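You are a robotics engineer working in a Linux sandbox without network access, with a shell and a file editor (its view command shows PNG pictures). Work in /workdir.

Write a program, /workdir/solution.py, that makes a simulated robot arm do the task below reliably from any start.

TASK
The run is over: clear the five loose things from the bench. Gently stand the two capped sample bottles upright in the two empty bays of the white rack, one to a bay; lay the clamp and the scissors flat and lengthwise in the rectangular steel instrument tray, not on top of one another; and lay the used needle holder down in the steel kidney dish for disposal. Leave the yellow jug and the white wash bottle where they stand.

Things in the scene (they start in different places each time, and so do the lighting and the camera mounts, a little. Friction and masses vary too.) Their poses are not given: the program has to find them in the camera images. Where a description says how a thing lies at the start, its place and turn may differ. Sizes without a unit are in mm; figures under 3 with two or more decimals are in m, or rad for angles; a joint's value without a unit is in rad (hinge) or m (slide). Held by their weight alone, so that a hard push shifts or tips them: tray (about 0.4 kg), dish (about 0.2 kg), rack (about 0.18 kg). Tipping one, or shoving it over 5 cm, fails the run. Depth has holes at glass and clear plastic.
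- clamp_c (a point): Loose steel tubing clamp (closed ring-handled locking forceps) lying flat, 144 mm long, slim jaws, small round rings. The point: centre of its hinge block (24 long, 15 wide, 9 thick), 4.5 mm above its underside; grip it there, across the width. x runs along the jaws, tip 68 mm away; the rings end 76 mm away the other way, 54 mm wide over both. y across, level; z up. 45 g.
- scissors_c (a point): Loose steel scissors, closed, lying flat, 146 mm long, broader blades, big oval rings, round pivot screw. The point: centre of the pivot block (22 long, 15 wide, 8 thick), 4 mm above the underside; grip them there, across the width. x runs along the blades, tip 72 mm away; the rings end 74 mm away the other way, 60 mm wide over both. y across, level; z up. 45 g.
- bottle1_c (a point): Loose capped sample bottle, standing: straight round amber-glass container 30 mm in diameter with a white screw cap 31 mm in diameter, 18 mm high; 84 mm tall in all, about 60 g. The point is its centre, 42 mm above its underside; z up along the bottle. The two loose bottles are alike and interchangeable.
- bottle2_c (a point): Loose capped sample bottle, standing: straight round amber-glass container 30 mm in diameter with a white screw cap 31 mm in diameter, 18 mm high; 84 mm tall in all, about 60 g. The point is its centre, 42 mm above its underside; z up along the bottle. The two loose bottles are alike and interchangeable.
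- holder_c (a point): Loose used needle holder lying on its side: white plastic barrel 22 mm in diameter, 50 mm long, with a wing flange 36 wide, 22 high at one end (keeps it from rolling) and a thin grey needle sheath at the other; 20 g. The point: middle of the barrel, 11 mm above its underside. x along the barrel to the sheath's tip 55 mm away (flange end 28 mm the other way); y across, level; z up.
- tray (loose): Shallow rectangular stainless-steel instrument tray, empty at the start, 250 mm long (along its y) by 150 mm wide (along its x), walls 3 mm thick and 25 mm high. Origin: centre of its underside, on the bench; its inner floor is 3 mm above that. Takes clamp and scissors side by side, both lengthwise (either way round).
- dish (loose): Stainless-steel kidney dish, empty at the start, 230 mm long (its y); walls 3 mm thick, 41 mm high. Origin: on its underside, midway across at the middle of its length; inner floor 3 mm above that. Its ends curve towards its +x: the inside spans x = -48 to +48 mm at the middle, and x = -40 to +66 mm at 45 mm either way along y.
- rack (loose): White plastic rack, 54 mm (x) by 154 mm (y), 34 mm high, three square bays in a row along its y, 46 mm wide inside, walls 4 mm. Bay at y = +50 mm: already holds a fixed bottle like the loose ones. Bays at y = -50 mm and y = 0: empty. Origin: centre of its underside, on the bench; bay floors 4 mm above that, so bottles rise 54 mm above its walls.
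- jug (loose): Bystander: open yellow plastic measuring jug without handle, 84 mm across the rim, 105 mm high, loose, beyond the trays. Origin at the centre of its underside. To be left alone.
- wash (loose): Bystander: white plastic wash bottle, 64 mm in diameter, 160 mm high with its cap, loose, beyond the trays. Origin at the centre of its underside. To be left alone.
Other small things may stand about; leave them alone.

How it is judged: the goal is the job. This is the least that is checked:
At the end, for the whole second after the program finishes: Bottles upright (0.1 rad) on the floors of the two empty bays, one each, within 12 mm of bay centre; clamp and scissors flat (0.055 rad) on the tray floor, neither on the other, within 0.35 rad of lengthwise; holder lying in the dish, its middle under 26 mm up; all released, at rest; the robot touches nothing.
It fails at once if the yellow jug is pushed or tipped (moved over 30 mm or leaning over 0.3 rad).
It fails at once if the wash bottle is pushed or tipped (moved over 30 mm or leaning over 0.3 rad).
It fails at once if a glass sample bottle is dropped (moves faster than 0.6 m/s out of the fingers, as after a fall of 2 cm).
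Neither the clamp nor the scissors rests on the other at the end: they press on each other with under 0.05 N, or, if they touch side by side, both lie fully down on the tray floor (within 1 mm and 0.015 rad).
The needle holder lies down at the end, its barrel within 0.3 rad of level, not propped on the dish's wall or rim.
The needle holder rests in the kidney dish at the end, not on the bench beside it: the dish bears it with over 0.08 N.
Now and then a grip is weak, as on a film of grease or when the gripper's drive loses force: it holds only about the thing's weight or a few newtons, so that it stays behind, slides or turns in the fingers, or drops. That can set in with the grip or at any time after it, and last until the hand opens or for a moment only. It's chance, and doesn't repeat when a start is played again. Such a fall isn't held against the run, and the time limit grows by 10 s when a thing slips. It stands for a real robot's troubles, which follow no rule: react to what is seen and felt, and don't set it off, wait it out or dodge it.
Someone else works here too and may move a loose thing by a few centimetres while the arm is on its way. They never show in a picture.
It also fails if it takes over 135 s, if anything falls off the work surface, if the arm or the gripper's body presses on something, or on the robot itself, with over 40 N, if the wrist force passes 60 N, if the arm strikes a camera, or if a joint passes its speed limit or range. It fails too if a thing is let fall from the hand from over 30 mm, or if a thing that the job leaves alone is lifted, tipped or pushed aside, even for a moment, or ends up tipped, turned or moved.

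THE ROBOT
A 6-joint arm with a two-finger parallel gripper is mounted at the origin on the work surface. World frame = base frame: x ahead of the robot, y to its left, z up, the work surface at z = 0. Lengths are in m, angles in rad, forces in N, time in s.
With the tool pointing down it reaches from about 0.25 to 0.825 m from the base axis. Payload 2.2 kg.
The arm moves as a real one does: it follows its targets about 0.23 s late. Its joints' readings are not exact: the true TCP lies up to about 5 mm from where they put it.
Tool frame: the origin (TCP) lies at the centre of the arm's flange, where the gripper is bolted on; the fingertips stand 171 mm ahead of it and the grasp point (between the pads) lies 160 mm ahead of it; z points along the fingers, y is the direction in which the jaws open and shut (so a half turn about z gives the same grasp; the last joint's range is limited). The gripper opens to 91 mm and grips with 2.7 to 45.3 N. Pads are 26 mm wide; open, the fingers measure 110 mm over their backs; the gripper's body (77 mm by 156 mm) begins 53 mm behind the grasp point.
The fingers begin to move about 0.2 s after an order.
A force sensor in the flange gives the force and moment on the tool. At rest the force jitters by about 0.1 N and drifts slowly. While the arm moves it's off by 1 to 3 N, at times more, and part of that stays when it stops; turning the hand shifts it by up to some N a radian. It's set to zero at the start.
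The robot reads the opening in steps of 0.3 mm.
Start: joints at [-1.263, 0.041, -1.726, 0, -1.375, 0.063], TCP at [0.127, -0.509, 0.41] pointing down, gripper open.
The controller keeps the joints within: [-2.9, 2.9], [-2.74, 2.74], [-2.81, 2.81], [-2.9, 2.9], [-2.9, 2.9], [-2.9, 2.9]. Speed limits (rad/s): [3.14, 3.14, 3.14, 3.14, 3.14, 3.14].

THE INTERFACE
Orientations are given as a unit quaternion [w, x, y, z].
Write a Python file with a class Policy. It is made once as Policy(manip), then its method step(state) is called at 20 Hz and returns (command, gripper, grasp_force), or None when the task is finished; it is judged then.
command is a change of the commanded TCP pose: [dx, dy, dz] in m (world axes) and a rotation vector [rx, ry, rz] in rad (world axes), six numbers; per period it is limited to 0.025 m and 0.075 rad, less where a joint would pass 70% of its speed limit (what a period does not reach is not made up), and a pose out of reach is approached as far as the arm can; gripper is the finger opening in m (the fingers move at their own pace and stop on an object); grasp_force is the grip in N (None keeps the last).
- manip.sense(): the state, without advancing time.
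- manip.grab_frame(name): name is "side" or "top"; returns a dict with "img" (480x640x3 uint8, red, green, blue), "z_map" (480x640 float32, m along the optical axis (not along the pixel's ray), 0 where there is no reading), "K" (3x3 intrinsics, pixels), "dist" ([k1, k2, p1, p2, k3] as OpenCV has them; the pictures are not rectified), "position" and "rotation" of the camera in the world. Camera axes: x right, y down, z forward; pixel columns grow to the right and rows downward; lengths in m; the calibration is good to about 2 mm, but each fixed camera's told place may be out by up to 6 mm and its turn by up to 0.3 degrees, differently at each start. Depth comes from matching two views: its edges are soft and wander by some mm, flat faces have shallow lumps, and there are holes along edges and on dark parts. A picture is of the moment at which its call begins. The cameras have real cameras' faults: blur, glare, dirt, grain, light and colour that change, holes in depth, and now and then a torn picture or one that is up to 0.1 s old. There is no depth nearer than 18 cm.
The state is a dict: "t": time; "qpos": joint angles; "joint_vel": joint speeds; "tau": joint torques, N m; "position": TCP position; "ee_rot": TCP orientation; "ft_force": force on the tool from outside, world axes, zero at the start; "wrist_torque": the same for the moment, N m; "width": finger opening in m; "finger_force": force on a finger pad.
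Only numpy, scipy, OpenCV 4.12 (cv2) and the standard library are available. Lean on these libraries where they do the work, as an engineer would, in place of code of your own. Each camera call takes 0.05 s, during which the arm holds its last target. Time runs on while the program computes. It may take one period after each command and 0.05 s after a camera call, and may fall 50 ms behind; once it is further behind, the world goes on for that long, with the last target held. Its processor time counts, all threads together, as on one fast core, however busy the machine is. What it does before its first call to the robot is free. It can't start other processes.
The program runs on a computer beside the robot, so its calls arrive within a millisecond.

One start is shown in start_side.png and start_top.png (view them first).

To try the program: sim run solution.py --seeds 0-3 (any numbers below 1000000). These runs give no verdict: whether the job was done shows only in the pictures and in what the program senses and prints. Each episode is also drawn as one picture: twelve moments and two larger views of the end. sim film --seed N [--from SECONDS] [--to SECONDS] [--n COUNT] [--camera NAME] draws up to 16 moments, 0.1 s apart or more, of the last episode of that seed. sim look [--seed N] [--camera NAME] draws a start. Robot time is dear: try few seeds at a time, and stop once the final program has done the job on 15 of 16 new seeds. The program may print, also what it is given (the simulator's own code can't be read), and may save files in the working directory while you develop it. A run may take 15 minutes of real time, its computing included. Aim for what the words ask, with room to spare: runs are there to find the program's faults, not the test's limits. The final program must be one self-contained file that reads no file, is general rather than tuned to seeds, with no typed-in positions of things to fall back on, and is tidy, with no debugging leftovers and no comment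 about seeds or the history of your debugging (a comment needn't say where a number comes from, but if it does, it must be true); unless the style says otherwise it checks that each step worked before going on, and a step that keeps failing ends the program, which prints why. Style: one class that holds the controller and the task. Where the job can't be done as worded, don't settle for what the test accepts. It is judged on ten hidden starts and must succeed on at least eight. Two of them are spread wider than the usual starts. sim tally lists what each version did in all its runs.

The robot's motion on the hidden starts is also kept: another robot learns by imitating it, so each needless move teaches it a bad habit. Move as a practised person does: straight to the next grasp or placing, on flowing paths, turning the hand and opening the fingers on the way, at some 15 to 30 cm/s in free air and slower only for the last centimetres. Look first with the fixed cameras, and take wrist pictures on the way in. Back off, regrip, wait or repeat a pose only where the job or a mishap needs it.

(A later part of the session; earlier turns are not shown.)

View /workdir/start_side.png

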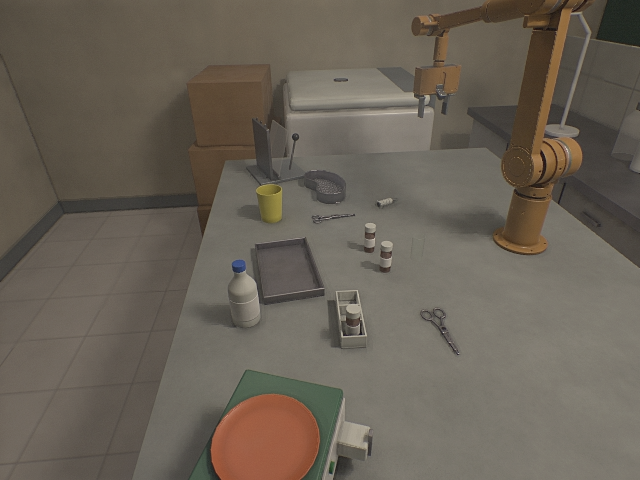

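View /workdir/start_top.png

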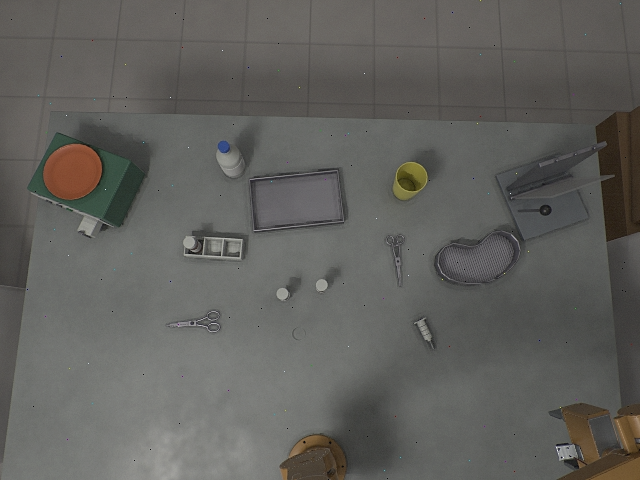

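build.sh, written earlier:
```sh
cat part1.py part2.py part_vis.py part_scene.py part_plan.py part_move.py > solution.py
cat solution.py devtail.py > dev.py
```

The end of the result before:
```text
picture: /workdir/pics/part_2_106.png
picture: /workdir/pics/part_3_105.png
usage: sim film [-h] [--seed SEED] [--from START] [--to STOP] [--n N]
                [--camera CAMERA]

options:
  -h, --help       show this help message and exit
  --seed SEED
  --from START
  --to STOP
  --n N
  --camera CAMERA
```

View /workdir/pics/part_2_106.png

View /workdir/pics/part_3_105.png

```bash
cd /workdir && cat part1.py part2.py part_plan.py
```

```bash
cd /workdir && cat part_vis.py part_scene.py; cat build.sh lg.py rp.py
```

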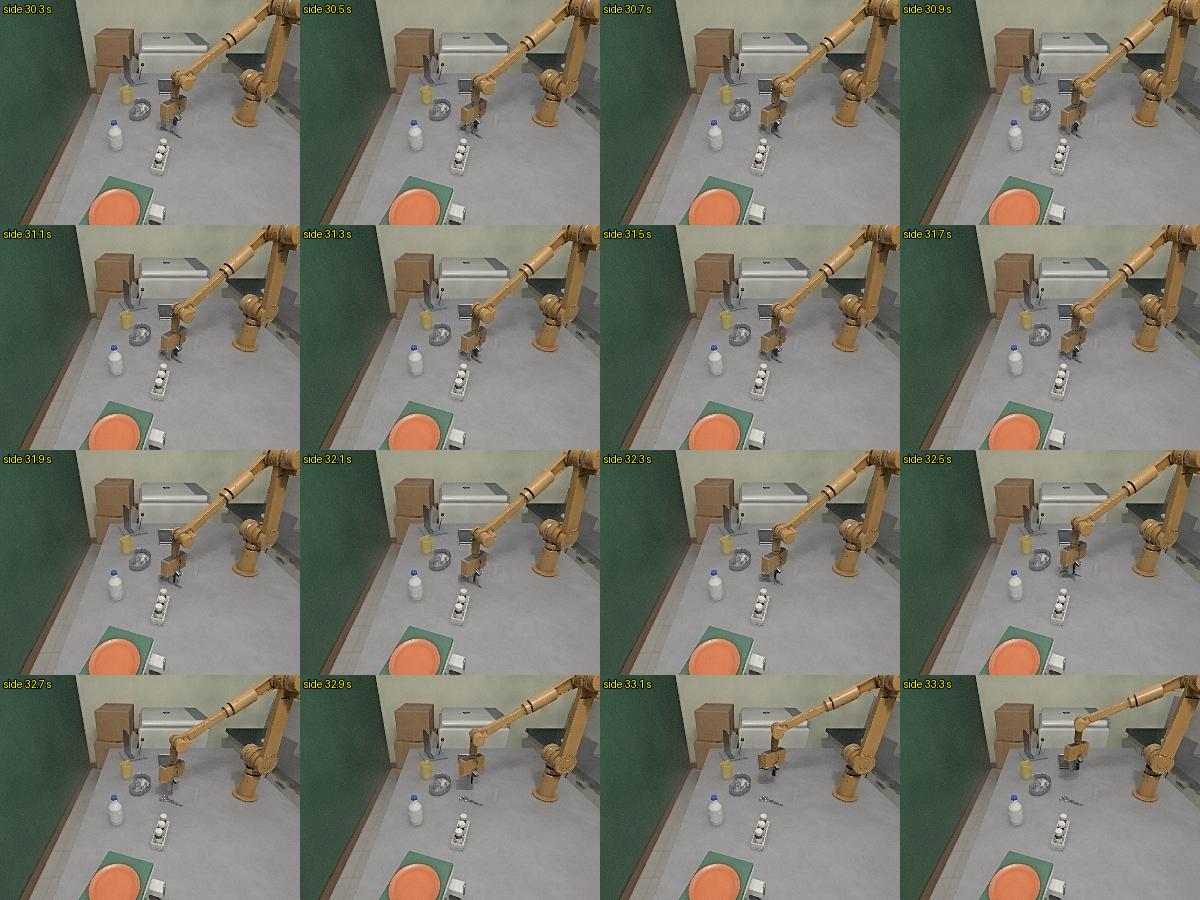

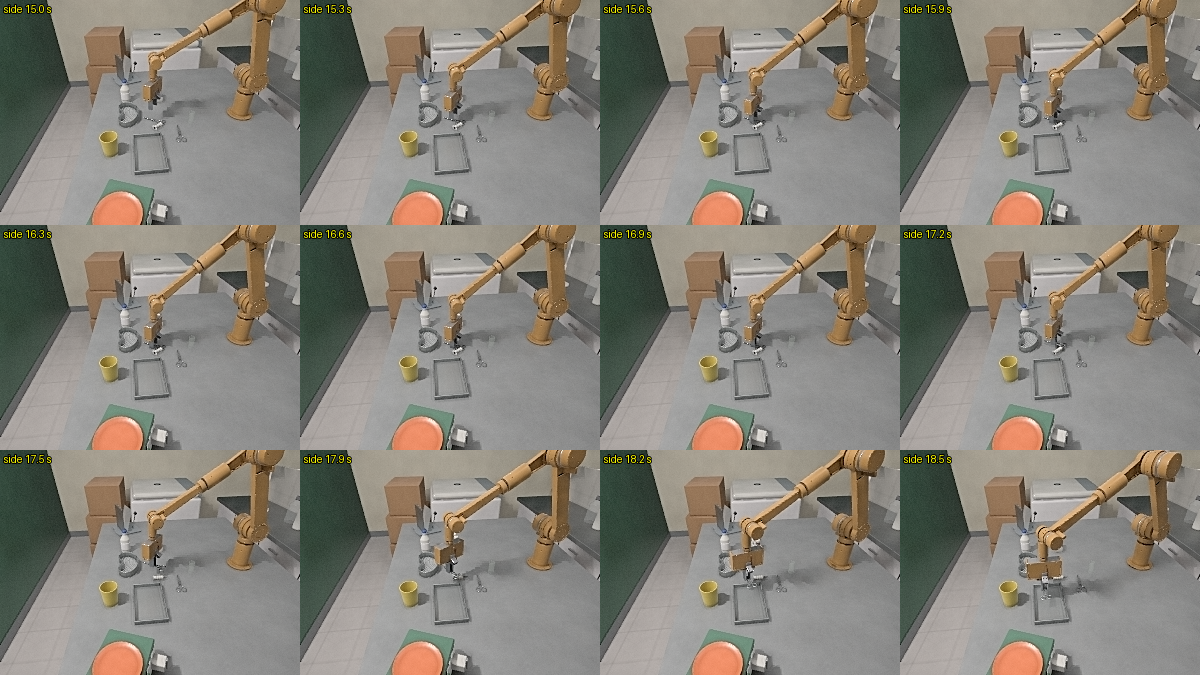

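```text
"""Clear the bench: bottles into the rack, clamp and scissors into the tray, holder into the dish.

Things are found by matching point models against the fixed cameras' depth and colour pictures and
are tracked while the arm moves. The hand's outline in the top picture ties that camera to the arm.
All planning is done in the top camera's (levelled) frame; `Policy.offset` converts to the arm's.
"""
from itertools import permutations
from types import SimpleNamespace as Record

import cv2
import numpy as np
from scipy.interpolate import BSpline
from scipy.spatial import cKDTree
from scipy.spatial.transform import Rotation, Slerp

cv2.setNumThreads(1)

MM = 0.001
PERIOD = 0.05
UP = np.array([0.0, 0.0, 1.0])
BENCH_LOW, BENCH_HIGH = np.array([0.10, -0.66]), np.array([0.90, 0.66])  # searched area


def wrap(angle, period=2 * np.pi):
    return (angle + period / 2) % period - period / 2


def heading(angle):
    return np.array([np.cos(angle), np.sin(angle)])


def turn(angle):
    return np.array([[np.cos(angle), -np.sin(angle)], [np.sin(angle), np.cos(angle)]])


def to_world(pose, points):
    """Points in the frame of a planar pose (x, y, yaw) -> world."""
    return np.asarray(points) @ turn(pose[2]).T + pose[:2]


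def to_local(pose, points):
    return (np.asarray(points) - pose[:2]) @ turn(pose[2])


def warmth(image):
    """Near zero for grey, high for orange and amber, whatever the brightness."""
    red, blue = image[..., 0].astype(np.float32), image[..., 2].astype(np.float32)
    return (red - blue) / (red + blue + 1)


# ---------------------------------------------------------------- shapes (drawn in mm)

def trace(corners, step=4.0, aside=0.0):
    """Evenly spaced points along a polyline, moved `aside` along its normal."""
    corners = np.asarray(corners, float)
    run = np.r_[0, np.cumsum(np.linalg.norm(np.diff(corners, axis=0), axis=1))]
    at = np.linspace(0, run[-1], max(2, round(run[-1] / step) + 1))
    points = np.c_[np.interp(at, run, corners[:, 0]), np.interp(at, run, corners[:, 1])]
    tangent = np.gradient(points, axis=0)
    return points + aside * tangent[:, ::-1] * [1, -1] / np.linalg.norm(tangent, axis=1)[:, None]


def oval(x, y, a, b):
    angle = np.linspace(0, 2 * np.pi, 25)
    return np.c_[x + a * np.cos(angle), y + b * np.sin(angle)]


def box(a, b):
    return [(a, b), (-a, b), (-a, -b), (a, -b), (a, b)]


def mirrored(half):
    """Closed outline from its half at y >= 0."""
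    return list(half) + [(x, -y) for x, y in half[::-1] if y] + [half[0]]


def traces(lines, step=4.0, aside=(0.0,)):
    return np.vstack([trace(line, step, d) for line in lines for d in aside])


def layer(feature, z, on, off, weight=1.0):
    """Points at height z where `feature` should be high (on) and low (off)."""
    weights = np.r_[np.full(len(on), 0.5 / len(on)), np.full(len(off), -0.5 / len(off))]
    return Record(feature=feature, z=z * MM, points=np.vstack([on, off]) * MM, weights=weights * weight)


def ridge(feature, z, lines, aside, step=4.0, weight=1.0):
    return layer(feature, z, traces(lines, step), traces(lines, step, (-aside, aside)), weight)


def columns(points, top):
    """Outline points with their height: what the hand has to keep clear of."""
    return np.c_[points, np.full(len(points), top)] * MM


def instrument(ring, shank, tip, extra=()):
    """Polished steel shows as bright strokes with dark edges, and as a patch of fine detail."""
    x, y, a, b = ring
    wires = [oval(x, y, a, b), oval(x, -y, a, b), shank, [(p, -q) for p, q in shank], *extra]
    blade = [[(14, 0), (tip - 3, 0)]]
    strokes = np.vstack([traces(wires, 4), traces(blade, 3, (-1.5, 1.5)), trace(box(8.5, 5), 2.5)])
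    edges = np.vstack([traces(wires, 5, (-4, 4)), traces(blade, 3, (-7, 7)),
                       traces([[(-10, 0), (10, 0)]], 2.5, (-10, 10)), [(0, 0)] * 10, [(tip + 3, 0)] * 3])
    hull = mirrored([(tip + 12, 0), (tip + 8, 14), (-15, 21), (x + a, y + b + 9), (x - a, y + b + 8),
                     (x - a - 12, y), (x - a - 12, 0)])
    detail = layer("detail", 5, strokes, trace(hull))
    return Record(rough=[detail], fine=[detail, layer("shine", 5, strokes, edges, 2.0)], side=[detail],
                  period=2 * np.pi, solid=columns(strokes, 9), least=0.3)


def make_models():
    """Per kind: layers for the rough search, the fine fit (top) and the side camera, and its outline."""
    def model(rough, solid, least, colour=(), period=2 * np.pi):
        return Record(rough=rough, fine=rough + list(colour), side=rough, period=period, solid=solid, least=least)

    tray = [box(73.5, 123.5)]
    dish = [mirrored([(50, 0), (51, 10), (58, 29), (72, 57), (70, 82), (55, 103), (33, 113), (11, 113),
                      (-12, 99), (-30, 76), (-42, 49), (-49, 20), (-50, 0)])]
    rack = [box(25, 75), [(-25, 25), (25, 25)], [(-25, -25), (25, -25)]]
    cap = traces([oval(0, 0, r, r) for r in (3, 7, 11)])
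    round_cap = trace(oval(0, 0, 22, 22))
    barrel = np.vstack([traces([[(-25, 0), (22, 0)]], 4, (-6, 0, 6)), [(-26, -13), (-26, 13)]])
    holder = mirrored([(55, 0), (55, 4), (25, 11), (-25, 11), (-28, 18), (-28, 0)])
    round_holder = trace(mirrored([(66, 0), (60, 12), (32, 12), (28, 19), (-15, 19), (-22, 27), (-37, 22),
                                   (-37, 0)]))
    lying = [[(-42, 0), (42, 0)]]  # a fallen bottle, cap towards +x
    white = traces([[(27, 0), (40, 0)], [(-21, 0), (1, 0)]], 3, (-8, 0, 8))
    amber = traces([[(7, 0), (20, 0)], [(-39, 0), (-26, 0)]], 3, (-10, 0, 10))
    return {
        "tray": model([ridge("height", 25, tray, 12, 8)], columns(traces(tray, 6), 25), 0.45, period=np.pi),
        "dish": model([ridge("height", 41, dish, 13, 8)], columns(traces(dish, 6), 41), 0.45),
        "rack": model([ridge("height", 34, rack, 11, 6, 0.8),
                       layer("height", 88, cap + [0, 50], round_cap + [0, 50], 0.2)],
                      np.vstack([columns(traces(rack, 6, (2,)), 34), columns(trace(oval(0, 50, 15, 15)), 88)]),
                      0.4, [ridge("shine", 34, rack, 4.5)]),
        "bottle": model([layer("height", 84, cap, round_cap)], columns(trace(oval(0, 0, 15.5, 15.5)), 86), 0.6,
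                        [layer("shine", 84, trace(oval(0, 0, 13, 13), 2), trace(oval(0, 0, 18, 18), 2))], 0.0),
        "fallen": model([layer("height", 29, white, trace(box(52, 24))),
                         layer("amber", 27, amber, np.vstack([white, traces(lying, 4, (-21, 21))]))],
                        columns(traces(lying, 5, (-15, 0, 15)), 31), 0.6),
        "holder": model([layer("height", 21, barrel, round_holder, 0.8),
                         layer("height", 12, trace([(30, 0), (52, 0)]), trace([(-37, 0), (-55, 0)]), 0.2)],
                        columns(trace(holder), 22), 0.55),
        "clamp": instrument((-63, 15, 11, 10.5), [(-13, 4), (-35, 8.5), (-52, 10)], 68, [[(-46, -7), (-46, 7)]]),
        "scissors": instrument((-57, 16, 15, 12), [(-12, 4), (-28, 8), (-41, 13)], 72),
    }


MODELS = make_models()

# ---------------------------------------------------------------- the hand and the arm

REACH = 0.171  # flange to fingertips
OPEN = 0.09
# Prisms (outline, two depths along the tool, orange or not), drawn in this order for the top camera.
HAND_LOOK = [(box(21.5, 77.5), (0, 88), 1), (box(19.5, 73), (0,), 0), (oval(0, 0, 20, 20), (0, -12), 1)]
# Boxes (centre, half sizes) about the fingertips: body, bracket, last link, wrist.
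HAND_BOXES = np.array([[(0, 0, -117.5), (23, 78, 53.5)], [(-38, 0, -85), (18, 20, 21)],
                       [(0, 0, -210), (30, 30, 40)], [(0, 0, -300), (100, 100, 100)]]) * MM

CRUISE, CREEP = 0.28, 0.012  # m/s
MARGIN = 0.02  # room kept round hand and load in transit
TRIES = 6

# Per kind: width between the pads, opening on approach, grip force, fingertip height, where it belongs.
GRIPS = {
    "bottle": Record(width=0.031, opening=0.08, force=16, height=0.054, home="rack"),
    "fallen": Record(width=0.030, opening=0.06, force=25, height=0.008, home=None),
    "holder": Record(width=0.022, opening=0.055, force=14, height=0.005, home="dish"),
    "clamp": Record(width=0.015, opening=0.05, force=25, height=0.001, home="tray"),
    "scissors": Record(width=0.015, opening=0.05, force=25, height=0.001, home="tray"),
}
# How a move ends: straight down for at least `straight`, at most `slow` within the last `zone`, at speed `final`.
FREE = Record(straight=0.0, zone=0.0, slow=CRUISE, final=0.0)
AROUND = Record(straight=0.03, zone=0.01, slow=0.06, final=0.0)
ONTO = Record(straight=0.025, zone=0.005, slow=0.028, final=CREEP)
INTO = Record(straight=0.055, zone=0.036, slow=0.05, final=CREEP)
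INSTRUMENTS = ("clamp", "scissors")
FLOORS = {"rack": 0.004, "tray": 0.003, "dish": 0.003}
BAYS = np.array([(0, -0.05), (0, 0), (0, 0.05)])  # the last one holds the fixed bottle


def yawed(angle):
    return Rotation.from_rotvec(angle * UP)


def pointing_down(yaw, pitch=0.0):
    return Rotation.from_euler("ZYX", [yaw, pitch, np.pi])


def joint_angles(tips, rotations):
    """Approximate inverse kinematics (elbow up), good enough to respect ranges and speeds."""
    upper, fore, shoulder, aside = 0.3915, 0.5179, 0.2488, 0.033
    tool = rotations.as_matrix().reshape(-1, 3, 3)
    x, y, z = (np.reshape(tips, (-1, 3)) - (REACH + 0.1293) * tool[:, :, 2] - shoulder * UP).T
    out = np.sqrt(np.maximum(x * x + y * y - aside ** 2, 1e-4))
    base = np.arctan2(y, x) + np.arctan2(aside, out)
    elbow = np.arccos(np.clip((out ** 2 + z ** 2 - upper ** 2 - fore ** 2) / (2 * upper * fore), -1, 1))
    lean = np.arctan2(out, z) - np.arctan2(fore * np.sin(elbow), upper + fore * np.cos(elbow))
    wrist = Rotation.from_euler("ZY", np.c_[base, lean + elbow]).as_matrix().transpose(0, 2, 1) @ tool
    return np.c_[base, lean, -elbow, np.arctan2(wrist[:, 1, 2], wrist[:, 0, 2]),
                 -np.arccos(np.clip(wrist[:, 2, 2], -1, 1)), np.arctan2(-wrist[:, 2, 1], wrist[:, 2, 0])]


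def ease(share):
    """From 0 to 1 at a steady rate, with a soft start and finish."""
    share = np.clip(share, 0, 1)
    return (share - 0.1 + 2.5 * (np.maximum(0.2 - share, 0) ** 2 - np.maximum(share - 0.8, 0) ** 2)) / 0.8


class Policy:
    """The task is a generator that yields one command per period."""

    def __init__(self, manip):
        self.manip = manip
        self.state = self.program = None
        self.cameras = {}
        self.things = []
        self.clutter = np.zeros((0, 3))  # columns (x, y, top) of everything that is to be left alone
        self.side_shift = None  # of the side camera's frame against the top camera's
        self.sightings = []  # of the hand: (place, shift, weight matrix)
        self.bench_level = 0.0  # height at which the arm reports the fingertips on the bench
        self.flange = self.rotation = self.sent_at = None  # the commanded pose and when it was sent
        self.velocity = np.zeros(3)  # of the commanded fingertips
        self.opening, self.force = OPEN, 15.0
        self.resting_force = 0.0  # upward force on the tool while it touches nothing
        self.load = None  # the thing in the hand and its grasp

    def step(self, state):
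        self.state = state
        if self.program is None:
            self.flange, self.rotation = np.array(state["position"]), self.hand()[1]
            self.sent_at = state["t"] - PERIOD
            self.program = self.task()
        return next(self.program, None)

    def report(self, text):
        print(f"{self.state['t']:6.1f} s  {text}")

    # ------------------------------------------------------------ planning

    def boxes(self, opening, loaded=False):
        """Boxes round the hand (and its load) as (rotation, centre, half sizes) in the fingertip frame."""
        boxes = [(np.eye(3), centre, half) for centre, half in HAND_BOXES]
        boxes.append((np.eye(3), np.array([0, 0, -0.032]), np.array([0.013, opening / 2 + 0.01, 0.032])))
        if loaded:
            solid, grasp = MODELS[self.load.thing.kind].solid, self.load.grasp
            low, high = solid.min(axis=0) * [1, 1, 0], solid.max(axis=0)
            into_tool = grasp.rotation.inv()
            boxes.append((into_tool.as_matrix(), into_tool.apply((low + high) / 2 - grasp.tip), (high - low) / 2))
        return boxes

    @staticmethod
    def room(tips, rotations, boxes, obstacles):
        """For each hand pose, the least distance from the boxes to the obstacle columns."""
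        tips = np.reshape(tips, (-1, 3))
        tool = np.broadcast_to(rotations.as_matrix(), (len(tips), 3, 3))
        span = 0.16 + 0.4 * np.linalg.norm(tool[:, :2, 2], axis=1).max()
        near = np.isfinite(cKDTree(tips[:, :2]).query(obstacles[:, :2], distance_upper_bound=span)[0])
        obstacles, least = obstacles[near], np.full(len(tips), 0.05)
        for axes, centre, half in boxes:
            frames, centres = tool @ axes, tips + tool @ centre
            lowest = (centres[:, 2] - np.abs(frames[:, 2]) @ half).min()
            apart = obstacles[obstacles[:, 2] > lowest - 0.03] - centres[:, None]
            apart[..., 2] = np.minimum(apart[..., 2], 0)
            outside = np.abs(apart @ frames) - half
            distance = np.linalg.norm(np.maximum(outside, 0), axis=2) + np.minimum(outside.max(axis=2), 0)
            least = np.minimum(least, distance.min(axis=1, initial=1))
        return least

    @staticmethod
    def tightness(room):
        """Cost of little room, in metres of detour."""
        return 3 * (np.maximum(0.016 - room, 0) / 0.016) ** 2

    def grasps(self, thing):
        """Fingertip position and tool rotation in the thing's frame, and an extra cost."""
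        height = GRIPS[thing.kind].height
        if thing.kind == "bottle":
            across = self.named("rack").pose[2] - thing.pose[2]
            return [Record(tip=height * UP, rotation=pointing_down(across + k * np.pi / 8), cost=0) for k in range(16)]
        if thing.kind == "fallen":  # leaning towards the cap, to need less lean when it is stood up
            choices = [((0.012, 0, height), 0.45, 0)]
        else:  # from straight above or, to keep the hand's body off a tall neighbour, leaning
            choices = [((0.001, 0, height), 0, 0)] + [((-0.007 * way, 0, 0.0083 + height / 2), 0.6 * way, 2)
                                                      for way in (-1, 1)]
        return [Record(tip=np.array(tip), rotation=pointing_down(0, pitch) * yawed(flip), cost=cost)
                for tip, pitch, cost in choices for flip in (0, np.pi)]

    def sites(self, thing, grasp):
        """Poses a thing could be put down in: (container or None, pose in it, extra cost)."""
        home = GRIPS[thing.kind].home
        if home is None:
            spots = [thing.pose[:2] + radius * heading(angle) for radius, angle in
                     [(0, 0)] + [(r, k * np.pi / 3) for r in (0.08, 0.16, 0.26) for k in range(6)]]
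            return [(None, np.r_[spot, np.arctan2(spot[1], spot[0]) + way], np.linalg.norm(spot - thing.pose[:2]))
                    for spot in spots if 0.33 < np.linalg.norm(spot) < 0.65 and spot[0] > 0.2
                    for way in (-2.2, -1.6, 1.6, 2.2)]
        container, ways = self.named(home), (-np.pi / 2, np.pi / 2)
        if home == "rack":
            taken = [to_local(container.pose, t.pose[:2]) for t in self.loose()
                     if t.kind == "bottle" and t is not thing and self.at_home(t)]
            x_axis = grasp.rotation.apply([1, 0, 0])
            return [(container, np.r_[bay, way + skew - np.arctan2(x_axis[1], x_axis[0])], abs(skew))
                    for bay in BAYS[:2] if all(abs(p[1] - bay[1]) > 0.025 for p in taken)
                    for way in ways for skew in (-0.8, -0.4, 0, 0.4, 0.8)]
        if home == "dish":
            return [(container, np.r_[x, y - 0.013 * np.sign(way), way], abs(y) + abs(x - 0.003))
                    for x in (-0.012, 0.003) for y in (-0.03, 0, 0.03) for way in ways]
        return [(container, np.r_[x, y, way], 1.5 * abs(y) + 10 * abs(abs(x) - 0.03))
                for x in (-0.03, -0.022, 0.022, 0.03) for y in (-0.032, -0.016, 0, 0.016, 0.032) for way in ways]

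    def floor_under(self, place):
        tray = self.named("tray")
        return FLOORS["tray"] * np.all(np.abs(to_local(tray.pose, place[:2])) < [0.072, 0.122])

    def pick_pose(self, thing, grasp):
        frame = yawed(thing.pose[2])
        return np.r_[thing.pose[:2], self.floor_under(thing.pose)] + frame.apply(grasp.tip), frame * grasp.rotation

    @staticmethod
    def site_pose(site):
        container, pose = site[:2]
        return pose if container is None else np.r_[to_world(container.pose, pose[:2]), container.pose[2] + pose[2]]

    def place_pose(self, thing, grasp, site):
        pose = self.site_pose(site)
        frame = yawed(pose[2])
        origin = np.r_[pose[:2], self.floor_under(pose) if site[0] is None else FLOORS[site[0].kind]]
        if thing.kind == "fallen":
            frame = frame * Rotation.from_rotvec([0, -np.pi / 2, 0])
            origin = origin + 0.042 * UP - frame.apply(0.015 * UP)
        return origin + frame.apply(grasp.tip), frame * grasp.rotation

    @staticmethod
    def strain(before, joints):
        """Cost of the hand's turn between joint angles, and of nearing a joint's end or a straight wrist."""
        twist = np.abs((joints[..., 5] - joints[..., 0]) - (before[..., 5] - before[..., 0]))
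        awkward = (np.abs(joints[..., 5]) > 2.7) | (np.abs(joints[..., 3]) > 2.0) | (joints[..., 4] > -0.3)
        return 0.08 * twist + 0.03 * twist ** 2 + 0.02 * joints[..., 5] ** 2 + 20.0 * awkward

    def best_site(self, thing, grasp, joints):
        """The cheapest place for a thing held in this grasp, coming from these joint angles."""
        sites, obstacles = self.sites(thing, grasp), self.obstacles(without=thing)
        tips, rotations = zip(*(self.place_pose(thing, grasp, site) for site in sites))
        tips, rotations = np.array(tips), Rotation.concatenate(rotations)
        room = self.room(tips, rotations, self.boxes(GRIPS[thing.kind].width + 0.014), obstacles)
        solid = MODELS["bottle" if thing.kind == "fallen" else thing.kind].solid[::2, :2]
        gaps = cKDTree(obstacles[:, :2]).query([to_world(self.site_pose(s), solid) for s in sites])[0].min(axis=1)
        costs = (self.tightness(room) + self.strain(joints, joint_angles(tips, rotations))
                 + [site[2] for site in sites])
        if thing.kind == "fallen":
            costs += self.tightness(gaps - 0.04) + 20 * (rotations.apply([1, 0, 0])[:, 2] > 0)  # bracket up
        elif thing.kind != "bottle":
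            costs += self.tightness(gaps + 0.002)
        return sites[costs.argmin()], costs.min()

    def grasp_costs(self, thing, obstacles):
        """Per grasp: the opening to come in with and what lack of room costs."""
        grasps, grip = self.grasps(thing), GRIPS[thing.kind]
        tips, rotations = zip(*(self.pick_pose(thing, grasp) for grasp in grasps))
        tips, rotations = np.array(tips), Rotation.concatenate(rotations)
        openings = np.array([grip.opening, grip.width + 0.02])
        costs = np.array([self.tightness(self.room(tips, rotations, self.boxes(o), obstacles)) for o in openings])
        costs += np.array([[0], [0.1]]) + [grasp.cost for grasp in grasps]
        return grasps, openings[costs.argmin(axis=0)], costs.min(axis=0), joint_angles(tips, rotations)

    def choose(self, todo):
        """The next thing: a near one, unless it is hemmed in or would hem in another from the rack."""
        def crowding(thing, extra=np.zeros((0, 3))):
            return self.grasp_costs(thing, np.vstack([self.obstacles(without=thing), extra]))[2].min()

        rack = self.named("rack")
        filled = np.vstack([self.outline(Record(kind="bottle", pose=np.r_[to_world(rack.pose, bay), 0]))
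                            for bay in BAYS[:2]])
        now = [crowding(thing) for thing in todo]
        blocking = sum(crowding(t, filled) - c for t, c in zip(todo, now) if t.kind != "bottle")

        def walk(order):
            place, length = self.target()[:2], 0
            for index in order:
                thing = todo[index]
                length += np.linalg.norm(thing.pose[:2] - place)
                place = self.named(GRIPS[thing.kind].home or "rack").pose[:2]
            return length + now[order[0]] + blocking * (todo[order[0]].kind == "bottle")

        return todo[min(permutations(range(len(todo))), key=walk)[0]]

    def best_grasp(self, thing):
        """The grasp and opening that make picking and placing easiest."""
        grasps, openings, costs, joints = self.grasp_costs(thing, self.obstacles(without=thing))
        costs = costs + self.strain(np.array(self.state["qpos"]), joints)
        best, least = 0, np.inf
        for index in np.argsort(costs)[:6]:
            if costs[index] < least:
                total = costs[index] + self.best_site(thing, grasps[index], joints[index])[1]
                best, least = (index, total) if total < least else (best, least)
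        return grasps[best], openings[best]

    def route(self, goal, rotation, opening, lift, straight):
        """A smooth arch from the commanded pose to a goal, entered from straight above; all in the camera frame.

        Gives closely spaced fingertip positions and rotations, and the length of the first, upright part.
        """
        start = self.target() - self.offset(self.target())
        boxes, obstacles = self.boxes(opening, self.load is not None), self.obstacles()

        def clear_lift(tip, turned, boxes, least):
            lifts = least + np.arange(0, 0.16, 0.008)
            tips = tip + lifts[:, None] * UP
            sag = self.load.grasp.tip[2] if self.load else 0
            free = (self.room(tips, turned, boxes, obstacles) > 0.6 * MARGIN) & (tips[:, 2] - sag > 0.012)
            return lifts[free.argmax()] if free.any() else 0.1

        rise = clear_lift(start, self.rotation, boxes, lift)
        first, last = start + rise * UP, goal + clear_lift(goal, rotation, boxes, straight) * UP

        # The hand swings the short way and twists the way that its last joint allows.
        joints = joint_angles([start, goal], Rotation.concatenate([self.rotation, rotation]))
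        swing = Rotation.align_vectors([rotation.apply(UP)], [self.rotation.apply(UP)])[0]
        expected = np.diff(joints[:, 5] - joints[:, 0])[0]
        twist = expected + wrap(((swing * self.rotation).inv() * rotation).as_rotvec()[2] - expected)

        def rotations(share):
            share = ease(1.08 * share)[:, None]
            return Rotation.from_rotvec(share * swing.as_rotvec()) * self.rotation * yawed(share * twist)

        span = np.linalg.norm((last - first)[:2])
        shapes = [(extra, corner) for extra in np.arange(0, 0.12, 0.015) for corner in (0.3, 0.07)]
        best = None
        for extra, corner in sorted(shapes, key=lambda shape: shape[0] - 0.1 * shape[1]):
            arch = min(0.12 * span + 0.005, 0.04) + extra
            lead = first + (arch + max(last[2] - first[2], 0) * 0.7) * UP
            if rise == 0 and extra < 0.03:  # already under way in free air
                lead = first + 0.25 * self.velocity + 0.1 * (last - first) + extra * UP
            tail = last + (arch + max(first[2] - last[2], 0) * 0.4) * UP
            if straight == 0:  # ending in free air
                tail = last + 0.2 * (first - last) * [1, 1, 0] + extra * UP
                lead[2] = min(lead[2], max(tail[2], first[2] + extra))
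            cut = (tail - lead) * min(0.499, corner / max(span, MM))
            corners = [first, lead, lead + cut, (lead + tail) / 2, tail - cut, tail, last]
            points = BSpline([0, 0, 0, 2, 2, 3, 3, 5, 5, 5], corners, 2)(np.linspace(0, 5, 301))
            inward = np.maximum(1, 0.27 / np.linalg.norm(points[:, :2], axis=1))
            points[:, :2] *= inward[:, None]
            run = np.r_[0, np.cumsum(np.linalg.norm(np.diff(points, axis=0), axis=1))]
            wanted = MARGIN * (0.5 + 0.5 * np.minimum(np.minimum(run, run[-1] - run) / 0.05, 1))
            probes = np.searchsorted(run, np.linspace(0, run[-1], int(run[-1] / 0.02) + 3)[1:-1])
            room = self.room(points[probes], rotations(run[probes] / run[-1]), boxes, obstacles)
            spare = (room - wanted[probes]).min()
            if best is None or spare > best[0] + MM:
                best = spare, points, run
            if spare > 0:
                break
        _, points, run = best
        points, marks = np.vstack([start, points, goal]), np.r_[-rise, run, run[-1] + last[2] - goal[2]]
        even = np.linspace(marks[0], marks[-1], int(np.ptp(marks) / 0.002) + 3)
        return np.column_stack([np.interp(even, marks, axis) for axis in points.T]), rotations(even / run[-1]), rise

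    def schedule(self, points, rotations, arrival):
        """Times at which to pass the points: as fast as speed, bends, joints and the arrival allow."""
        steps = np.diff(points, axis=0)
        length = np.maximum(np.linalg.norm(steps, axis=1), 1e-6)
        joints = np.unwrap(joint_angles(points, rotations), axis=0)
        turning = (rotations[1:] * rotations[:-1].inv()).magnitude()
        bend = np.linalg.norm(np.gradient(steps / length[:, None], axis=0), axis=1)
        pace = np.max([length / CRUISE, np.abs(np.diff(joints, axis=0)).max(axis=1) / 1.4, turning / 1.05,
                       np.sqrt(bend * length / 1.2)], axis=0)
        run = np.cumsum(length)
        left = run[-1] - run + length / 2
        squared = np.minimum((length / pace) ** 2, arrival.final ** 2 + 0.5 * left + (2 * left) ** 2)
        squared = np.minimum(squared, arrival.slow ** 2 + 0.8 * np.maximum(left - arrival.zone, 0))
        gain = 2 * 0.8 * run  # accelerating at 0.8 m/s^2
        squared = np.minimum(np.minimum.accumulate(squared - gain), self.velocity @ self.velocity) + gain
        squared = np.minimum.accumulate((squared + gain)[::-1])[::-1] - gain
        return np.r_[0, np.cumsum(length / np.sqrt(np.maximum(squared, 1e-6)))]

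    def viewpoint(self, things, berth):
        """The nearest fingertip position from which the arm hides none of these from the top camera."""
        camera, tip = self.cameras["top"].place, self.target()
        spots = np.array([tip[:2] + r * heading(k * np.pi / 8) for r in np.arange(0.04, 0.6, 0.04) for k in range(16)])
        radius = np.linalg.norm(spots, axis=1)
        spots = spots[(radius > 0.29) & (radius < 0.62) & (spots[:, 0] > 0.12)]
        tips = np.c_[spots, np.full(len(spots), 0.2 if self.load else 0.14)]
        lean = joint_angles(tips, Rotation.concatenate([pointing_down(0)] * len(tips)))[:, 1:2]
        elbow = np.c_[spots / np.linalg.norm(spots, axis=1)[:, None] * 0.39 * np.sin(lean), 0.25 + 0.39 * np.cos(lean)]
        wrist = tips + 0.3 * UP
        limbs = np.concatenate([np.linspace(tips + 0.07 * UP, wrist, 5), np.linspace(wrist, elbow, 12)])
        shadow = camera[:2] + (limbs[..., :2] - camera[:2]) * camera[2] / (camera[2] - limbs[..., 2:])
        girth = np.r_[0.1, 0.1, 0.1, 0.1, 0.15, 0.15, 0.1, np.full(10, 0.07)]
        points = np.vstack([self.outline(t)[::5, :2] for t in things])
        gap = (cKDTree(points).query(shadow)[0] - girth[:, None]).min(axis=0)
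        return tips[np.argmin(np.linalg.norm(spots - tip[:2], axis=1) + 10 * np.maximum(berth - gap, 0))]
```

```text
    # ------------------------------------------------------------ cameras

    def look(self, name, careful=False):
        """A picture (the median of three, if careful) with the height above the bench of every pixel."""
        state = self.manip.sense()
        frames = [self.manip.grab_frame(name) for _ in range(3 if careful else 1)]
        image, depth = frames[0]["img"], frames[0]["z_map"]
        if careful:
            image, depth = (np.maximum(np.minimum(a, b), np.minimum(np.maximum(a, b), c))
                            for a, b, c in ([f[key] for f in frames] for key in ("img", "z_map")))
        if name not in self.cameras:
            self.cameras[name] = self.level_camera(frames[0], depth)
        camera = self.cameras[name]
        return Record(name=name, camera=camera, state=state, image=image, depth=depth,
                      height=self.heights(camera, depth), maps={})

    @staticmethod
    def heights(camera, depth):
        """Height of each pixel; small holes (edges, glare) get the mean of what is round them."""
        known = (depth > 0).astype(np.float32)
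        height = known * (depth * camera.rays[..., 2] + np.float32(camera.place[2]))
        filled = np.where(depth > 0, height, np.float32("nan"))
        for size in (3, 7, 13):
            share = cv2.blur(known, (size, size))
            np.divide(cv2.blur(height, (size, size)), share, out=filled, where=np.isnan(filled) & (share > 0.1))
        return filled

    @staticmethod
    def level_camera(frame, depth):
        """The camera's told pose, corrected so that the bench it sees is the plane z = 0."""
        pixels = np.mgrid[:depth.shape[0], :depth.shape[1]][::-1].reshape(2, -1).T.astype(np.float32)
        rays = cv2.undistortPoints(pixels[:, None], frame["K"], frame["dist"]).reshape(*depth.shape, 2)
        rays = np.dstack([rays, np.ones_like(depth)])
        rotation, place = Rotation.from_quat(np.roll(frame["rotation"], -1)), np.array(frame["position"])
        points = rotation.apply((rays * depth[..., None])[::4, ::4].reshape(-1, 3)) + place
        points = points[np.all((points[:, :2] > BENCH_LOW) & (points[:, :2] < BENCH_HIGH), axis=1)]
        terms, plane = np.c_[points[:, :2] - place[:2], np.ones(len(points))], np.zeros(3)
        for band in (0.02, 0.008, 0.005):
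            near = np.abs(points[:, 2] - terms @ plane) < band
            plane = np.linalg.lstsq(terms[near], points[near, 2], rcond=None)[0]
        rotation = (Rotation.from_rotvec([-plane[1], plane[0], 0]) * rotation).as_matrix()
        return Record(K=frame["K"], dist=frame["dist"], rotation=rotation, place=place - plane[2] * UP,
                      rays=(rays @ rotation.T).astype(np.float32))

    @staticmethod
    def rectify(view, picture, z, corner, size, cell, interpolation=cv2.INTER_LINEAR):
        """Resample a picture onto the level plane at height z; columns run along x, rows along y."""
        camera = view.camera
        plane = camera.rotation.T @ np.c_[[cell, 0, 0], [0, cell, 0], np.r_[corner, z] - camera.place]
        maps = cv2.initUndistortRectifyMap(camera.K, camera.dist, np.linalg.inv(plane), np.eye(3),
                                           (int(size[0]), int(size[1])), cv2.CV_32FC1)
        return cv2.remap(picture, *maps, interpolation, borderMode=cv2.BORDER_REPLICATE)

    @staticmethod
    def texture(view, feature):
        """Fine contrast scaled by its local strength: signed ("shine") or as a magnitude ("detail")."""
        if not view.maps:
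            grey = cv2.cvtColor(view.image, cv2.COLOR_RGB2GRAY)
            ring = np.array([[1, 1, 1], [1, 0, 1], [1, 1, 1]], np.uint8)
            grey = np.clip(grey, cv2.erode(grey, ring), cv2.dilate(grey, ring)).astype(np.float32)  # hot pixels
            fine = grey - cv2.GaussianBlur(grey, (0, 0), 1.8)
            grain = 1.5 + 2.5 * float(np.median(np.abs(fine[::7, ::7])))
            view.maps["shine"] = np.clip(fine / np.sqrt(cv2.blur(fine * fine, (9, 9)) + grain ** 2), -1.2, 1.2)
            detail = cv2.blur(np.abs(fine), (3, 3))
            view.maps["detail"] = np.minimum(detail / np.maximum(0.8 * cv2.blur(detail, (15, 15)), grain), 2) - 1
        return view.maps[feature]

    def evidence(self, view, part, corner, size, cell):
        """Map of a layer's feature (-1 to 1) and of where the layer can be seen at all."""
        height = self.rectify(view, view.height, part.z, corner, size, cell)
        seen = height < part.z + 0.012
        if part.feature == "height":
            band = min(0.3 * part.z, 0.012)
            value = np.clip((height - part.z) / band + 1.7, -1, 1)
        elif part.feature == "amber":
            value = warmth(self.rectify(view, view.image, part.z, corner, size, cell))
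            value = np.clip((value - np.median(value[::3, ::3]) - 0.14) / 0.1, -1, 1)
        else:
            value = self.rectify(view, self.texture(view, part.feature), part.z, corner, size, cell)
        return np.where(seen, value, 0).astype(np.float32), seen.astype(np.float32)

    # ------------------------------------------------------------ matching models

    def search(self, view, kind, low, high, angles, count):
        """The best few rough poses of a model whose origin lies between two corners."""
        cell, parts = 0.004, MODELS[kind].rough
        pad = int(max(np.linalg.norm(p.points, axis=1).max() for p in parts) / cell) + 2
        size = np.ceil((high - low) / cell).astype(int) + 2 * pad + 1
        maps = [cv2.blur(self.evidence(view, p, low - pad * cell, size, cell)[0], (2, 2), anchor=(0, 0))
                for p in parts]
        scores = np.zeros((len(angles), size[1] - 2 * pad, size[0] - 2 * pad), np.float32)
        for score, angle in zip(scores, angles):
            for part, values in zip(parts, maps):
                index = np.floor(part.points @ turn(angle).T / cell).astype(int) + pad
                kernel = np.zeros((2 * pad + 1, 2 * pad + 1), np.float32)
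                np.add.at(kernel, (index[:, 1], index[:, 0]), part.weights)
                score += cv2.matchTemplate(values, kernel, cv2.TM_CCORR)
        best, poses = scores.max(axis=0), []
        for _ in range(count):
            column, row = cv2.minMaxLoc(best)[3]
            poses.append(np.r_[low + cell * np.array([column, row]), angles[scores[:, row, column].argmax()]])
            cv2.circle(best, (column, row), 6, -1.0, -1)
        return poses

    def fit(self, view, kind, pose):
        """Polish a pose by pattern search; gives it with its score, the score before and the share in sight."""
        model, cell = MODELS[kind], 0.0015
        parts = model.fine if view.name == "top" else model.side
        outline = to_world(pose, np.vstack([p.points for p in parts]))
        corner = outline.min(axis=0) - 0.018
        size = np.ceil((np.ptp(outline, axis=0) + 0.036) / cell)
        maps = [self.evidence(view, p, corner, size, cell) for p in parts]
        total = sum(np.abs(p.weights).sum() for p in parts)

        def sample(poses, channel):
            cos, sin = np.cos(poses[:, 2:]), np.sin(poses[:, 2:])
            for part, pair in zip(parts, maps):
                x, y = part.points.T
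                u = (poses[:, :1] - corner[0] + cos * x - sin * y) / cell
                v = (poses[:, 1:2] - corner[1] + sin * x + cos * y) / cell
                yield cv2.remap(pair[channel], u.astype(np.float32), v.astype(np.float32), cv2.INTER_LINEAR), part

        lever = np.linalg.norm(parts[0].points, axis=1).max()
        before = sum(values @ part.weights for values, part in sample(pose[None], 0))[0] / total
        for step, reach in ((2.5, 2), (1.5, 1), (1, 1), (1, 1), (0.5, 1)):
            turns = reach if model.period else 0
            pattern = np.mgrid[-reach:reach + 1, -reach:reach + 1, -turns:turns + 1].reshape(3, -1).T
            poses = pose + pattern[np.argsort(np.abs(pattern).sum(axis=1))] * [1, 1, 1 / lever] * step * MM
            scores = sum(values @ part.weights for values, part in sample(poses, 0)) / total
            pose = poses[scores.argmax()]
        seen = sum(values @ np.abs(part.weights) for values, part in sample(pose[None], 1))[0] / total
        return Record(kind=kind, pose=pose, score=scores.max(), seen=seen, before=before)

    def candidates(self, view, kind, near=None, count=4):
        """Fits of a model, best first: all over the bench, or within a hand's breadth of a pose."""
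        period = MODELS[kind].period
        low, high, angles = BENCH_LOW, BENCH_HIGH, np.arange(0, period or 0.1, np.pi / 24)
        if near is not None:
            low, high = near[:2] - 0.07, near[:2] + 0.07
            angles = near[2] + (np.arange(-5, 6) * np.pi / 24 if period else np.zeros(1))
        fits = [self.fit(view, kind, pose) for pose in self.search(view, kind, low, high, angles, count)]
        return sorted(fits, key=lambda f: -f.score)

    def measure_hand(self, view):
        """Where the top camera sees the hand's orange body, relative to where the arm puts it.

        Gives the shift and how sharply it is determined in each direction, or None.
        """
        flange, camera = view.state["position"], view.camera
        rotation = Rotation.from_quat(np.roll(view.state["ee_rot"], -1))
        cell, half, play = MM, 140, 20
        corner, size = flange[:2] - half * cell, (2 * half + 1,) * 2
        height = self.rectify(view, view.height, flange[2], corner, size, cell, cv2.INTER_NEAREST)
        colour = warmth(self.rectify(view, view.image, flange[2], corner, size, cell))
        arm, below = height > flange[2] + 0.012, height < flange[2] - 0.1
        if arm.sum() < 500 or below.sum() < 500 or rotation.apply(UP)[2] > -0.995:
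            return None
        grey, orange = np.median(colour[below][::9]), np.median(colour[arm][::9])
        seen = 1 - cv2.dilate(arm.astype(np.uint8), np.ones((11, 11))).astype(np.float32)
        observed = np.clip((colour - grey) / max(orange - grey, 0.1), 0, 1).astype(np.float32)

        drawn = np.zeros((2 * (half - play) + 1,) * 2, np.uint8)
        for outline, depths, shade in HAND_LOOK:
            points = rotation.apply([(x, y, z) for x, y in outline for z in depths]) * MM + flange - camera.place
            points = points[:, :2] * (flange[2] - camera.place[2]) / points[:, 2:] + camera.place[:2]
            pixels = np.round(((points - corner) / cell - play) * 16).astype(np.int32)
            cv2.fillConvexPoly(drawn, cv2.convexHull(pixels), shade, cv2.LINE_8, 4)
        drawn = cv2.GaussianBlur(drawn.astype(np.float32), (0, 0), 2.0)
        overlap = cv2.matchTemplate(seen * observed, drawn, cv2.TM_CCORR)
        misfit = -overlap ** 2 / (cv2.matchTemplate(seen, drawn * drawn, cv2.TM_CCORR) + 1)
        column, row = cv2.minMaxLoc(misfit)[2]
        if not (2 <= column <= 2 * play - 2 and 2 <= row <= 2 * play - 2):
            return None
        y, x = np.mgrid[-2:3, -2:3].reshape(2, -1)
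        bowl = np.linalg.lstsq(np.c_[x * x, y * y, x * y, x, y, np.ones(25)],
                               misfit[row - 2:row + 3, column - 2:column + 3].ravel(), rcond=None)[0]
        sharpness = np.array([[2 * bowl[0], bowl[2]], [bowl[2], 2 * bowl[1]]])
        if np.linalg.eigvalsh(sharpness)[0] < 2:
            return None
        shift = np.array([column, row]) - play - np.clip(np.linalg.solve(sharpness, bowl[3:5]), -1, 1)
        return shift * cell, sharpness

    # ------------------------------------------------------------ what is where

    def named(self, kind):
        return next(t for t in self.things if t.kind == kind)

    def loose(self):
        return [t for t in self.things if t.kind in GRIPS]

    def holding(self, thing):
        return self.load is not None and self.load.thing is thing

    @staticmethod
    def outline(thing):
        solid = MODELS[thing.kind].solid
        return np.c_[to_world(thing.pose, solid[:, :2]), solid[:, 2]]

    def obstacles(self, without=None):
        return np.vstack([self.clutter] + [self.outline(t) for t in self.things
                                           if t is not without and not self.holding(t)])

    def believable(self, found, thing=None):
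        """A good fit, within the arm's reach, that is not just a view of some other thing already known."""
        if found.score < MODELS[found.kind].least or not 0.2 < np.linalg.norm(found.pose[:2]) < 0.85:
            return False
        if found.kind in FLOORS:
            return True
        others = [t for t in self.things if t is not thing and not t.lost and not self.holding(t)]
        if found.kind in INSTRUMENTS:
            known = np.vstack([self.clutter] + [self.outline(t) for t in others])
            return np.mean(cKDTree(known[:, :2]).query(self.outline(found)[:, :2])[0] < 0.007) < 0.35
        taken = [to_world(t.pose, BAYS[2]) if t.kind == "rack" else t.pose[:2]
                 for t in others if t.kind not in ("tray", "dish") + INSTRUMENTS]
        walls = np.vstack([self.clutter] + [self.outline(t) for t in others if t.kind in FLOORS])
        return (np.linalg.norm(np.reshape(taken, (-1, 2)) - found.pose[:2], axis=1).min(initial=1) > 0.022
                and np.linalg.norm(walls[:, :2] - found.pose[:2], axis=1).min(initial=1) > 0.009)

    def find(self, view, kinds, thing=None):
        """The best believable fit of any of these kinds on the whole bench, or None."""
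        fits = [f for kind in kinds for f in self.candidates(view, kind, count=2 if kind in FLOORS else 10)]
        return max((f for f in fits if self.believable(f, thing)), key=lambda f: f.score, default=None)

    def survey(self):
        """First look: find every thing, and map whatever else stands about. False if one is missing."""
        top = self.look("top", careful=True)
        for wanted in (["tray"], ["dish"], ["rack"], ["bottle"], ["bottle"], ["holder"], INSTRUMENTS, INSTRUMENTS):
            kinds = [k for k in wanted if k == "bottle" or all(t.kind != k for t in self.things)]
            for _ in range(TRIES):
                found = self.find(top, kinds)
                if found is not None:
                    break
                top = self.look("top", careful=True)
            else:
                self.report(f"giving up: cannot find the {' or '.join(kinds)}")
                return False
            self.things.append(Record(kind=found.kind, pose=found.pose, top=self.usual_look(found, found.pose),
                                      side=None, lost=False, checked=True, doubts=0, tries=0, moves=0))
        side = self.look("side")
        self.map_clutter(top, side)
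        shifts = [self.fit(side, t.kind, t.pose).pose - t.pose for t in self.things if t.kind in FLOORS]
        self.side_shift = np.median(shifts, axis=0) * [1, 0.7, 0]
        self.learn_side(side, self.things)
        return True

    def map_clutter(self, top, side):
        """Raised things that no model explains, and glassware: holes in depth that the side view shares."""
        def located(mask, height):
            rays = top.camera.rays[mask]
            return top.camera.place + rays * ((height - top.camera.place[2]) / rays[:, 2])[:, None]

        arm = cv2.dilate((top.height > 0.22).astype(np.uint8), np.ones((13, 13))) > 0
        raised = (cv2.erode((top.height > 0.012).astype(np.uint8), np.ones((2, 2))) > 0) & ~arm
        holes = (top.depth == 0).astype(np.float32)
        glass = located((holes > 0) & (cv2.boxFilter(holes, -1, (15, 15), normalize=False) > 5) & ~arm, 0.05)
        filled = ((side.depth == 0) | (side.height > 0.045)).astype(np.uint8)
        filled = cv2.morphologyEx(filled, cv2.MORPH_OPEN, np.ones((3, 3)))
        filled = self.rectify(side, cv2.dilate(filled, np.ones((7, 7))), 0.05, BENCH_LOW, (201, 331), 0.004)
        cells = np.clip((glass[:, :2] - BENCH_LOW) / 0.004, 0, [200, 330]).astype(int)
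        glass = glass[filled[cells[:, 1], cells[:, 0]] > 0]
        glass[:, 2] = 0.1

        points = np.vstack([located(raised, top.height[raised]), glass])
        known = np.vstack([self.outline(t) for t in self.things if t.kind not in INSTRUMENTS])
        distance, nearest = cKDTree(known[:, :2]).query(points[:, :2])
        points = points[(distance > 0.014 + 0.2 * known[nearest, 2])
                        & np.all((points[:, :2] > BENCH_LOW) & (points[:, :2] < BENCH_HIGH), axis=1)]
        points = points[np.argsort(-points[:, 2])]
        self.clutter = points[np.unique(np.round(points[:, :2] / 0.008), axis=0, return_index=True)[1]]

    @staticmethod
    def usual_look(found, pose):
        """How a thing at `pose` shows in one camera, for later pictures to be compared with."""
        return Record(bias=found.pose - pose, quality=found.score / found.seen, seen=found.seen)

    def learn_side(self, view, things):
        """Note how things look to the side camera, which has to watch them once the arm hides them."""
        for thing in things:
            found = self.fit(view, thing.kind, self.fit(view, thing.kind, thing.pose + self.side_shift).pose)
            thing.side = self.usual_look(found, thing.pose) if found.score > 0.22 and found.seen > 0.4 else None

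    def shift(self, thing, pose):
        """Believe a new pose; a container takes its contents along."""
        if np.linalg.norm(pose[:2] - thing.pose[:2]) > 0.01 and thing.checked:
            self.report(f"the {thing.kind} has moved by {np.round((pose - thing.pose)[:2] / MM)} mm")
            thing.moves += 1
        for item in self.loose():
            if GRIPS[item.kind].home == thing.kind and self.at_home(item):
                item.pose = np.r_[to_world(pose, to_local(thing.pose, item.pose[:2])),
                                  item.pose[2] + pose[2] - thing.pose[2]]
        thing.pose = pose

    def track(self, view, thing):
        """Update a thing from one picture. False if too little of its place is in sight."""
        top = view.name == "top"
        usual = thing.top if top else thing.side
        if usual is None:
            return False
        found = self.fit(view, thing.kind, thing.pose + usual.bias)
        if found.seen < (0.65 if thing.kind in FLOORS else 0.8) * usual.seen:
            return False
        before, expected = found.before, usual.quality * found.seen
        if found.score < 0.8 * expected:
            better = [f for f in self.candidates(view, thing.kind, thing.pose + usual.bias, 3)
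                      if f.score > max(found.score + 0.15 * expected, (0.6 if top else 0.75) * expected)
                      and (not top or self.believable(f, thing))]
            found = better[0] if better else found
        if found.score < (0.8 * MODELS[thing.kind].least * found.seen if top else 0.5 * expected):
            thing.doubts += 1
            thing.lost = thing.lost or thing.doubts >= 2
            return True
        change = found.pose - usual.bias - thing.pose
        size = np.linalg.norm(change[:2]) + 0.04 * abs(change[2]) * top
        if top and not thing.checked:
            self.settle(thing, found)
        elif size > (0.004 if top else 0.011) and found.score > before + 0.15 * expected:
            self.shift(thing, found.pose - usual.bias)
        thing.doubts = 0
        return True

    def settle(self, thing, found):
        """Take a fit in the top picture as the truth about a thing."""
        self.shift(thing, found.pose)
        thing.kind, thing.top = found.kind, self.usual_look(found, found.pose)
        thing.lost, thing.checked, thing.doubts = False, True, 0

    def watch(self, focus):
        """Check the whole bench in one top picture. False if the arm hides `focus`."""
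        view, hidden = self.look("top"), False
        self.sight_hand(view)
        for thing in self.things:
            if not self.holding(thing) and not thing.lost and not self.track(view, thing):
                hidden = hidden or thing is focus
        return not hidden

    def at_home(self, thing):
        """Whether a thing, as last seen, is where and how the job wants it."""
        home = GRIPS[thing.kind].home
        if home is None or self.holding(thing):
            return False
        container = self.named(home)
        centre = to_local(container.pose, thing.pose[:2])
        if home == "rack":
            return np.abs(BAYS[:2] - centre).max(axis=1).min() < 0.012
        points = self.outline(thing)[:, :2]
        if home == "dish":
            rim = self.outline(container)[:, :2].astype(np.float32)
            return all(cv2.pointPolygonTest(rim, p, True) > 0.002 for p in points[::3].tolist())
        other = next(t for t in self.loose() if t.kind in INSTRUMENTS and t is not thing)
        crossed = (other.tries <= thing.tries and not self.holding(other)
                   and cKDTree(self.outline(other)[:, :2]).query(points)[0].min() < 0.002)
        return (np.all(np.abs(to_local(container.pose, points)) < [0.073, 0.123]) and not crossed
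                and abs(wrap(thing.pose[2] - container.pose[2] - np.pi / 2, np.pi)) < 0.25)

    # ------------------------------------------------------------ camera frame and arm frame

    def sight_hand(self, view):
        measured = self.measure_hand(view)
        if measured is not None:
            shift, sharpness = measured
            haste = np.abs(view.state["joint_vel"][:3]).max()
            self.sightings.append((view.state["position"][:2], shift, sharpness / (1 + (haste / 0.15) ** 2)))

    def offset(self, place):
        """What to add to a point of the top camera's frame to get the arm's reading for it."""
        shift = np.zeros(2)
        if self.sightings:
            places, shifts, weights = (np.array(column) for column in zip(*self.sightings))
            nearness = 1 / (1 + (np.linalg.norm(places - place[:2], axis=1) / 0.06) ** 2) ** 1.5
            shift = np.median(shifts, axis=0)
            for _ in range(3):  # stale or torn pictures give outliers
                trust = nearness / (1 + (np.linalg.norm(shifts - shift, axis=1) / 0.003) ** 2)
                weighted = weights * trust[:, None, None]
                shift = np.linalg.solve(weighted.sum(axis=0), np.einsum("nij,nj->i", weighted, shifts))
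        return np.r_[-shift, self.bench_level]

    def hand(self):
        """Fingertip position and tool rotation as the arm reports them."""
        rotation = Rotation.from_quat(np.roll(self.state["ee_rot"], -1))
        return self.state["position"] + REACH * rotation.apply(UP), rotation

    def target(self):
        """The commanded fingertip position."""
        return self.flange + REACH * self.rotation.apply(UP)

cat part1.py part2.py part_vis.py part_scene.py part_plan.py part_move.py > solution.py
cat solution.py devtail.py > dev.py
cat dev.py droptail.py > drop.py
cat dev.py tilttail.py > tilt.py
cat dev.py firsttail.py > first.py
cat dev.py faulttail.py > fault.py
import pickle,sys,glob,numpy as np
np.set_printoptions(precision=1,suppress=True,linewidth=200,floatmode='fixed')
def log(d):
    f=open(d+'/log.pkl','rb'); L=[]
    try:
        while 1: L.append(pickle.load(f))
    except EOFError: return L
def run(a): return sorted(glob.glob('/workdir/runs/*'))[int(a)]
if __name__=='__main__':
  L=log(run(sys.argv[1]))
  for a,b in zip(sys.argv[2::2],sys.argv[3::2]):
    for l in L:
        if float(a)<=l['t']<=float(b): print('%.2f'%l['t'],l['cmd']*1000,l['tip']*1000,'F',l['ft_force'],'T',l['wrist_torque']*100,'o %.0f w %.1f f %.1f'%(l['open']*1000,l['width']*1000,l['finger_force']),l['load'],'cpu %.0f'%(l['cpu']*1000))
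    print()
from lg import *
from solution import *
import solution
np.set_printoptions(precision=3,suppress=True,linewidth=200)
def frames(d,name=''): return sorted(glob.glob(d+'/f*'+name+'.pkl'))
_r={}
def view(fn):
    d=pickle.load(open(fn,'rb')); c=Record(**d['cam']); key=c.place.tobytes()
    if key not in _r:
        px=np.mgrid[:480,:640][::-1].reshape(2,-1).T.astype(np.float32)
        _r[key]=(np.dstack([cv2.undistortPoints(px[:,None],c.K,c.dist).reshape(480,640,2),np.ones((480,640))])@c.rotation.T).astype(np.float32)
    c.rays=_r[key]; z=d['depth']
    return Record(name=d['name'],camera=c,state=d['st'],image=d['img'],depth=z,height=Policy.heights(c,z),maps={})
def crop(p,v,xy,z=0,r=.13,cell=.0006):
    n=int(2*r/cell); o=p.rectify(v,v.image,z,np.array(xy)-r,(n,n),cell,cv2.INTER_CUBIC)[...,::-1]
    h=p.rectify(v,v.height,z,np.array(xy)-r,(n,n),cell,cv2.INTER_NEAREST); hc=cv2.applyColorMap(np.clip(np.nan_to_num(h)/.1*255,0,255).astype(np.uint8),cv2.COLORMAP_TURBO); hc[np.isnan(h)]=0
    return np.vstack([o.transpose(1,0,2)[::-1,::-1],hc.transpose(1,0,2)[::-1,::-1]])
p=Policy(None)
```

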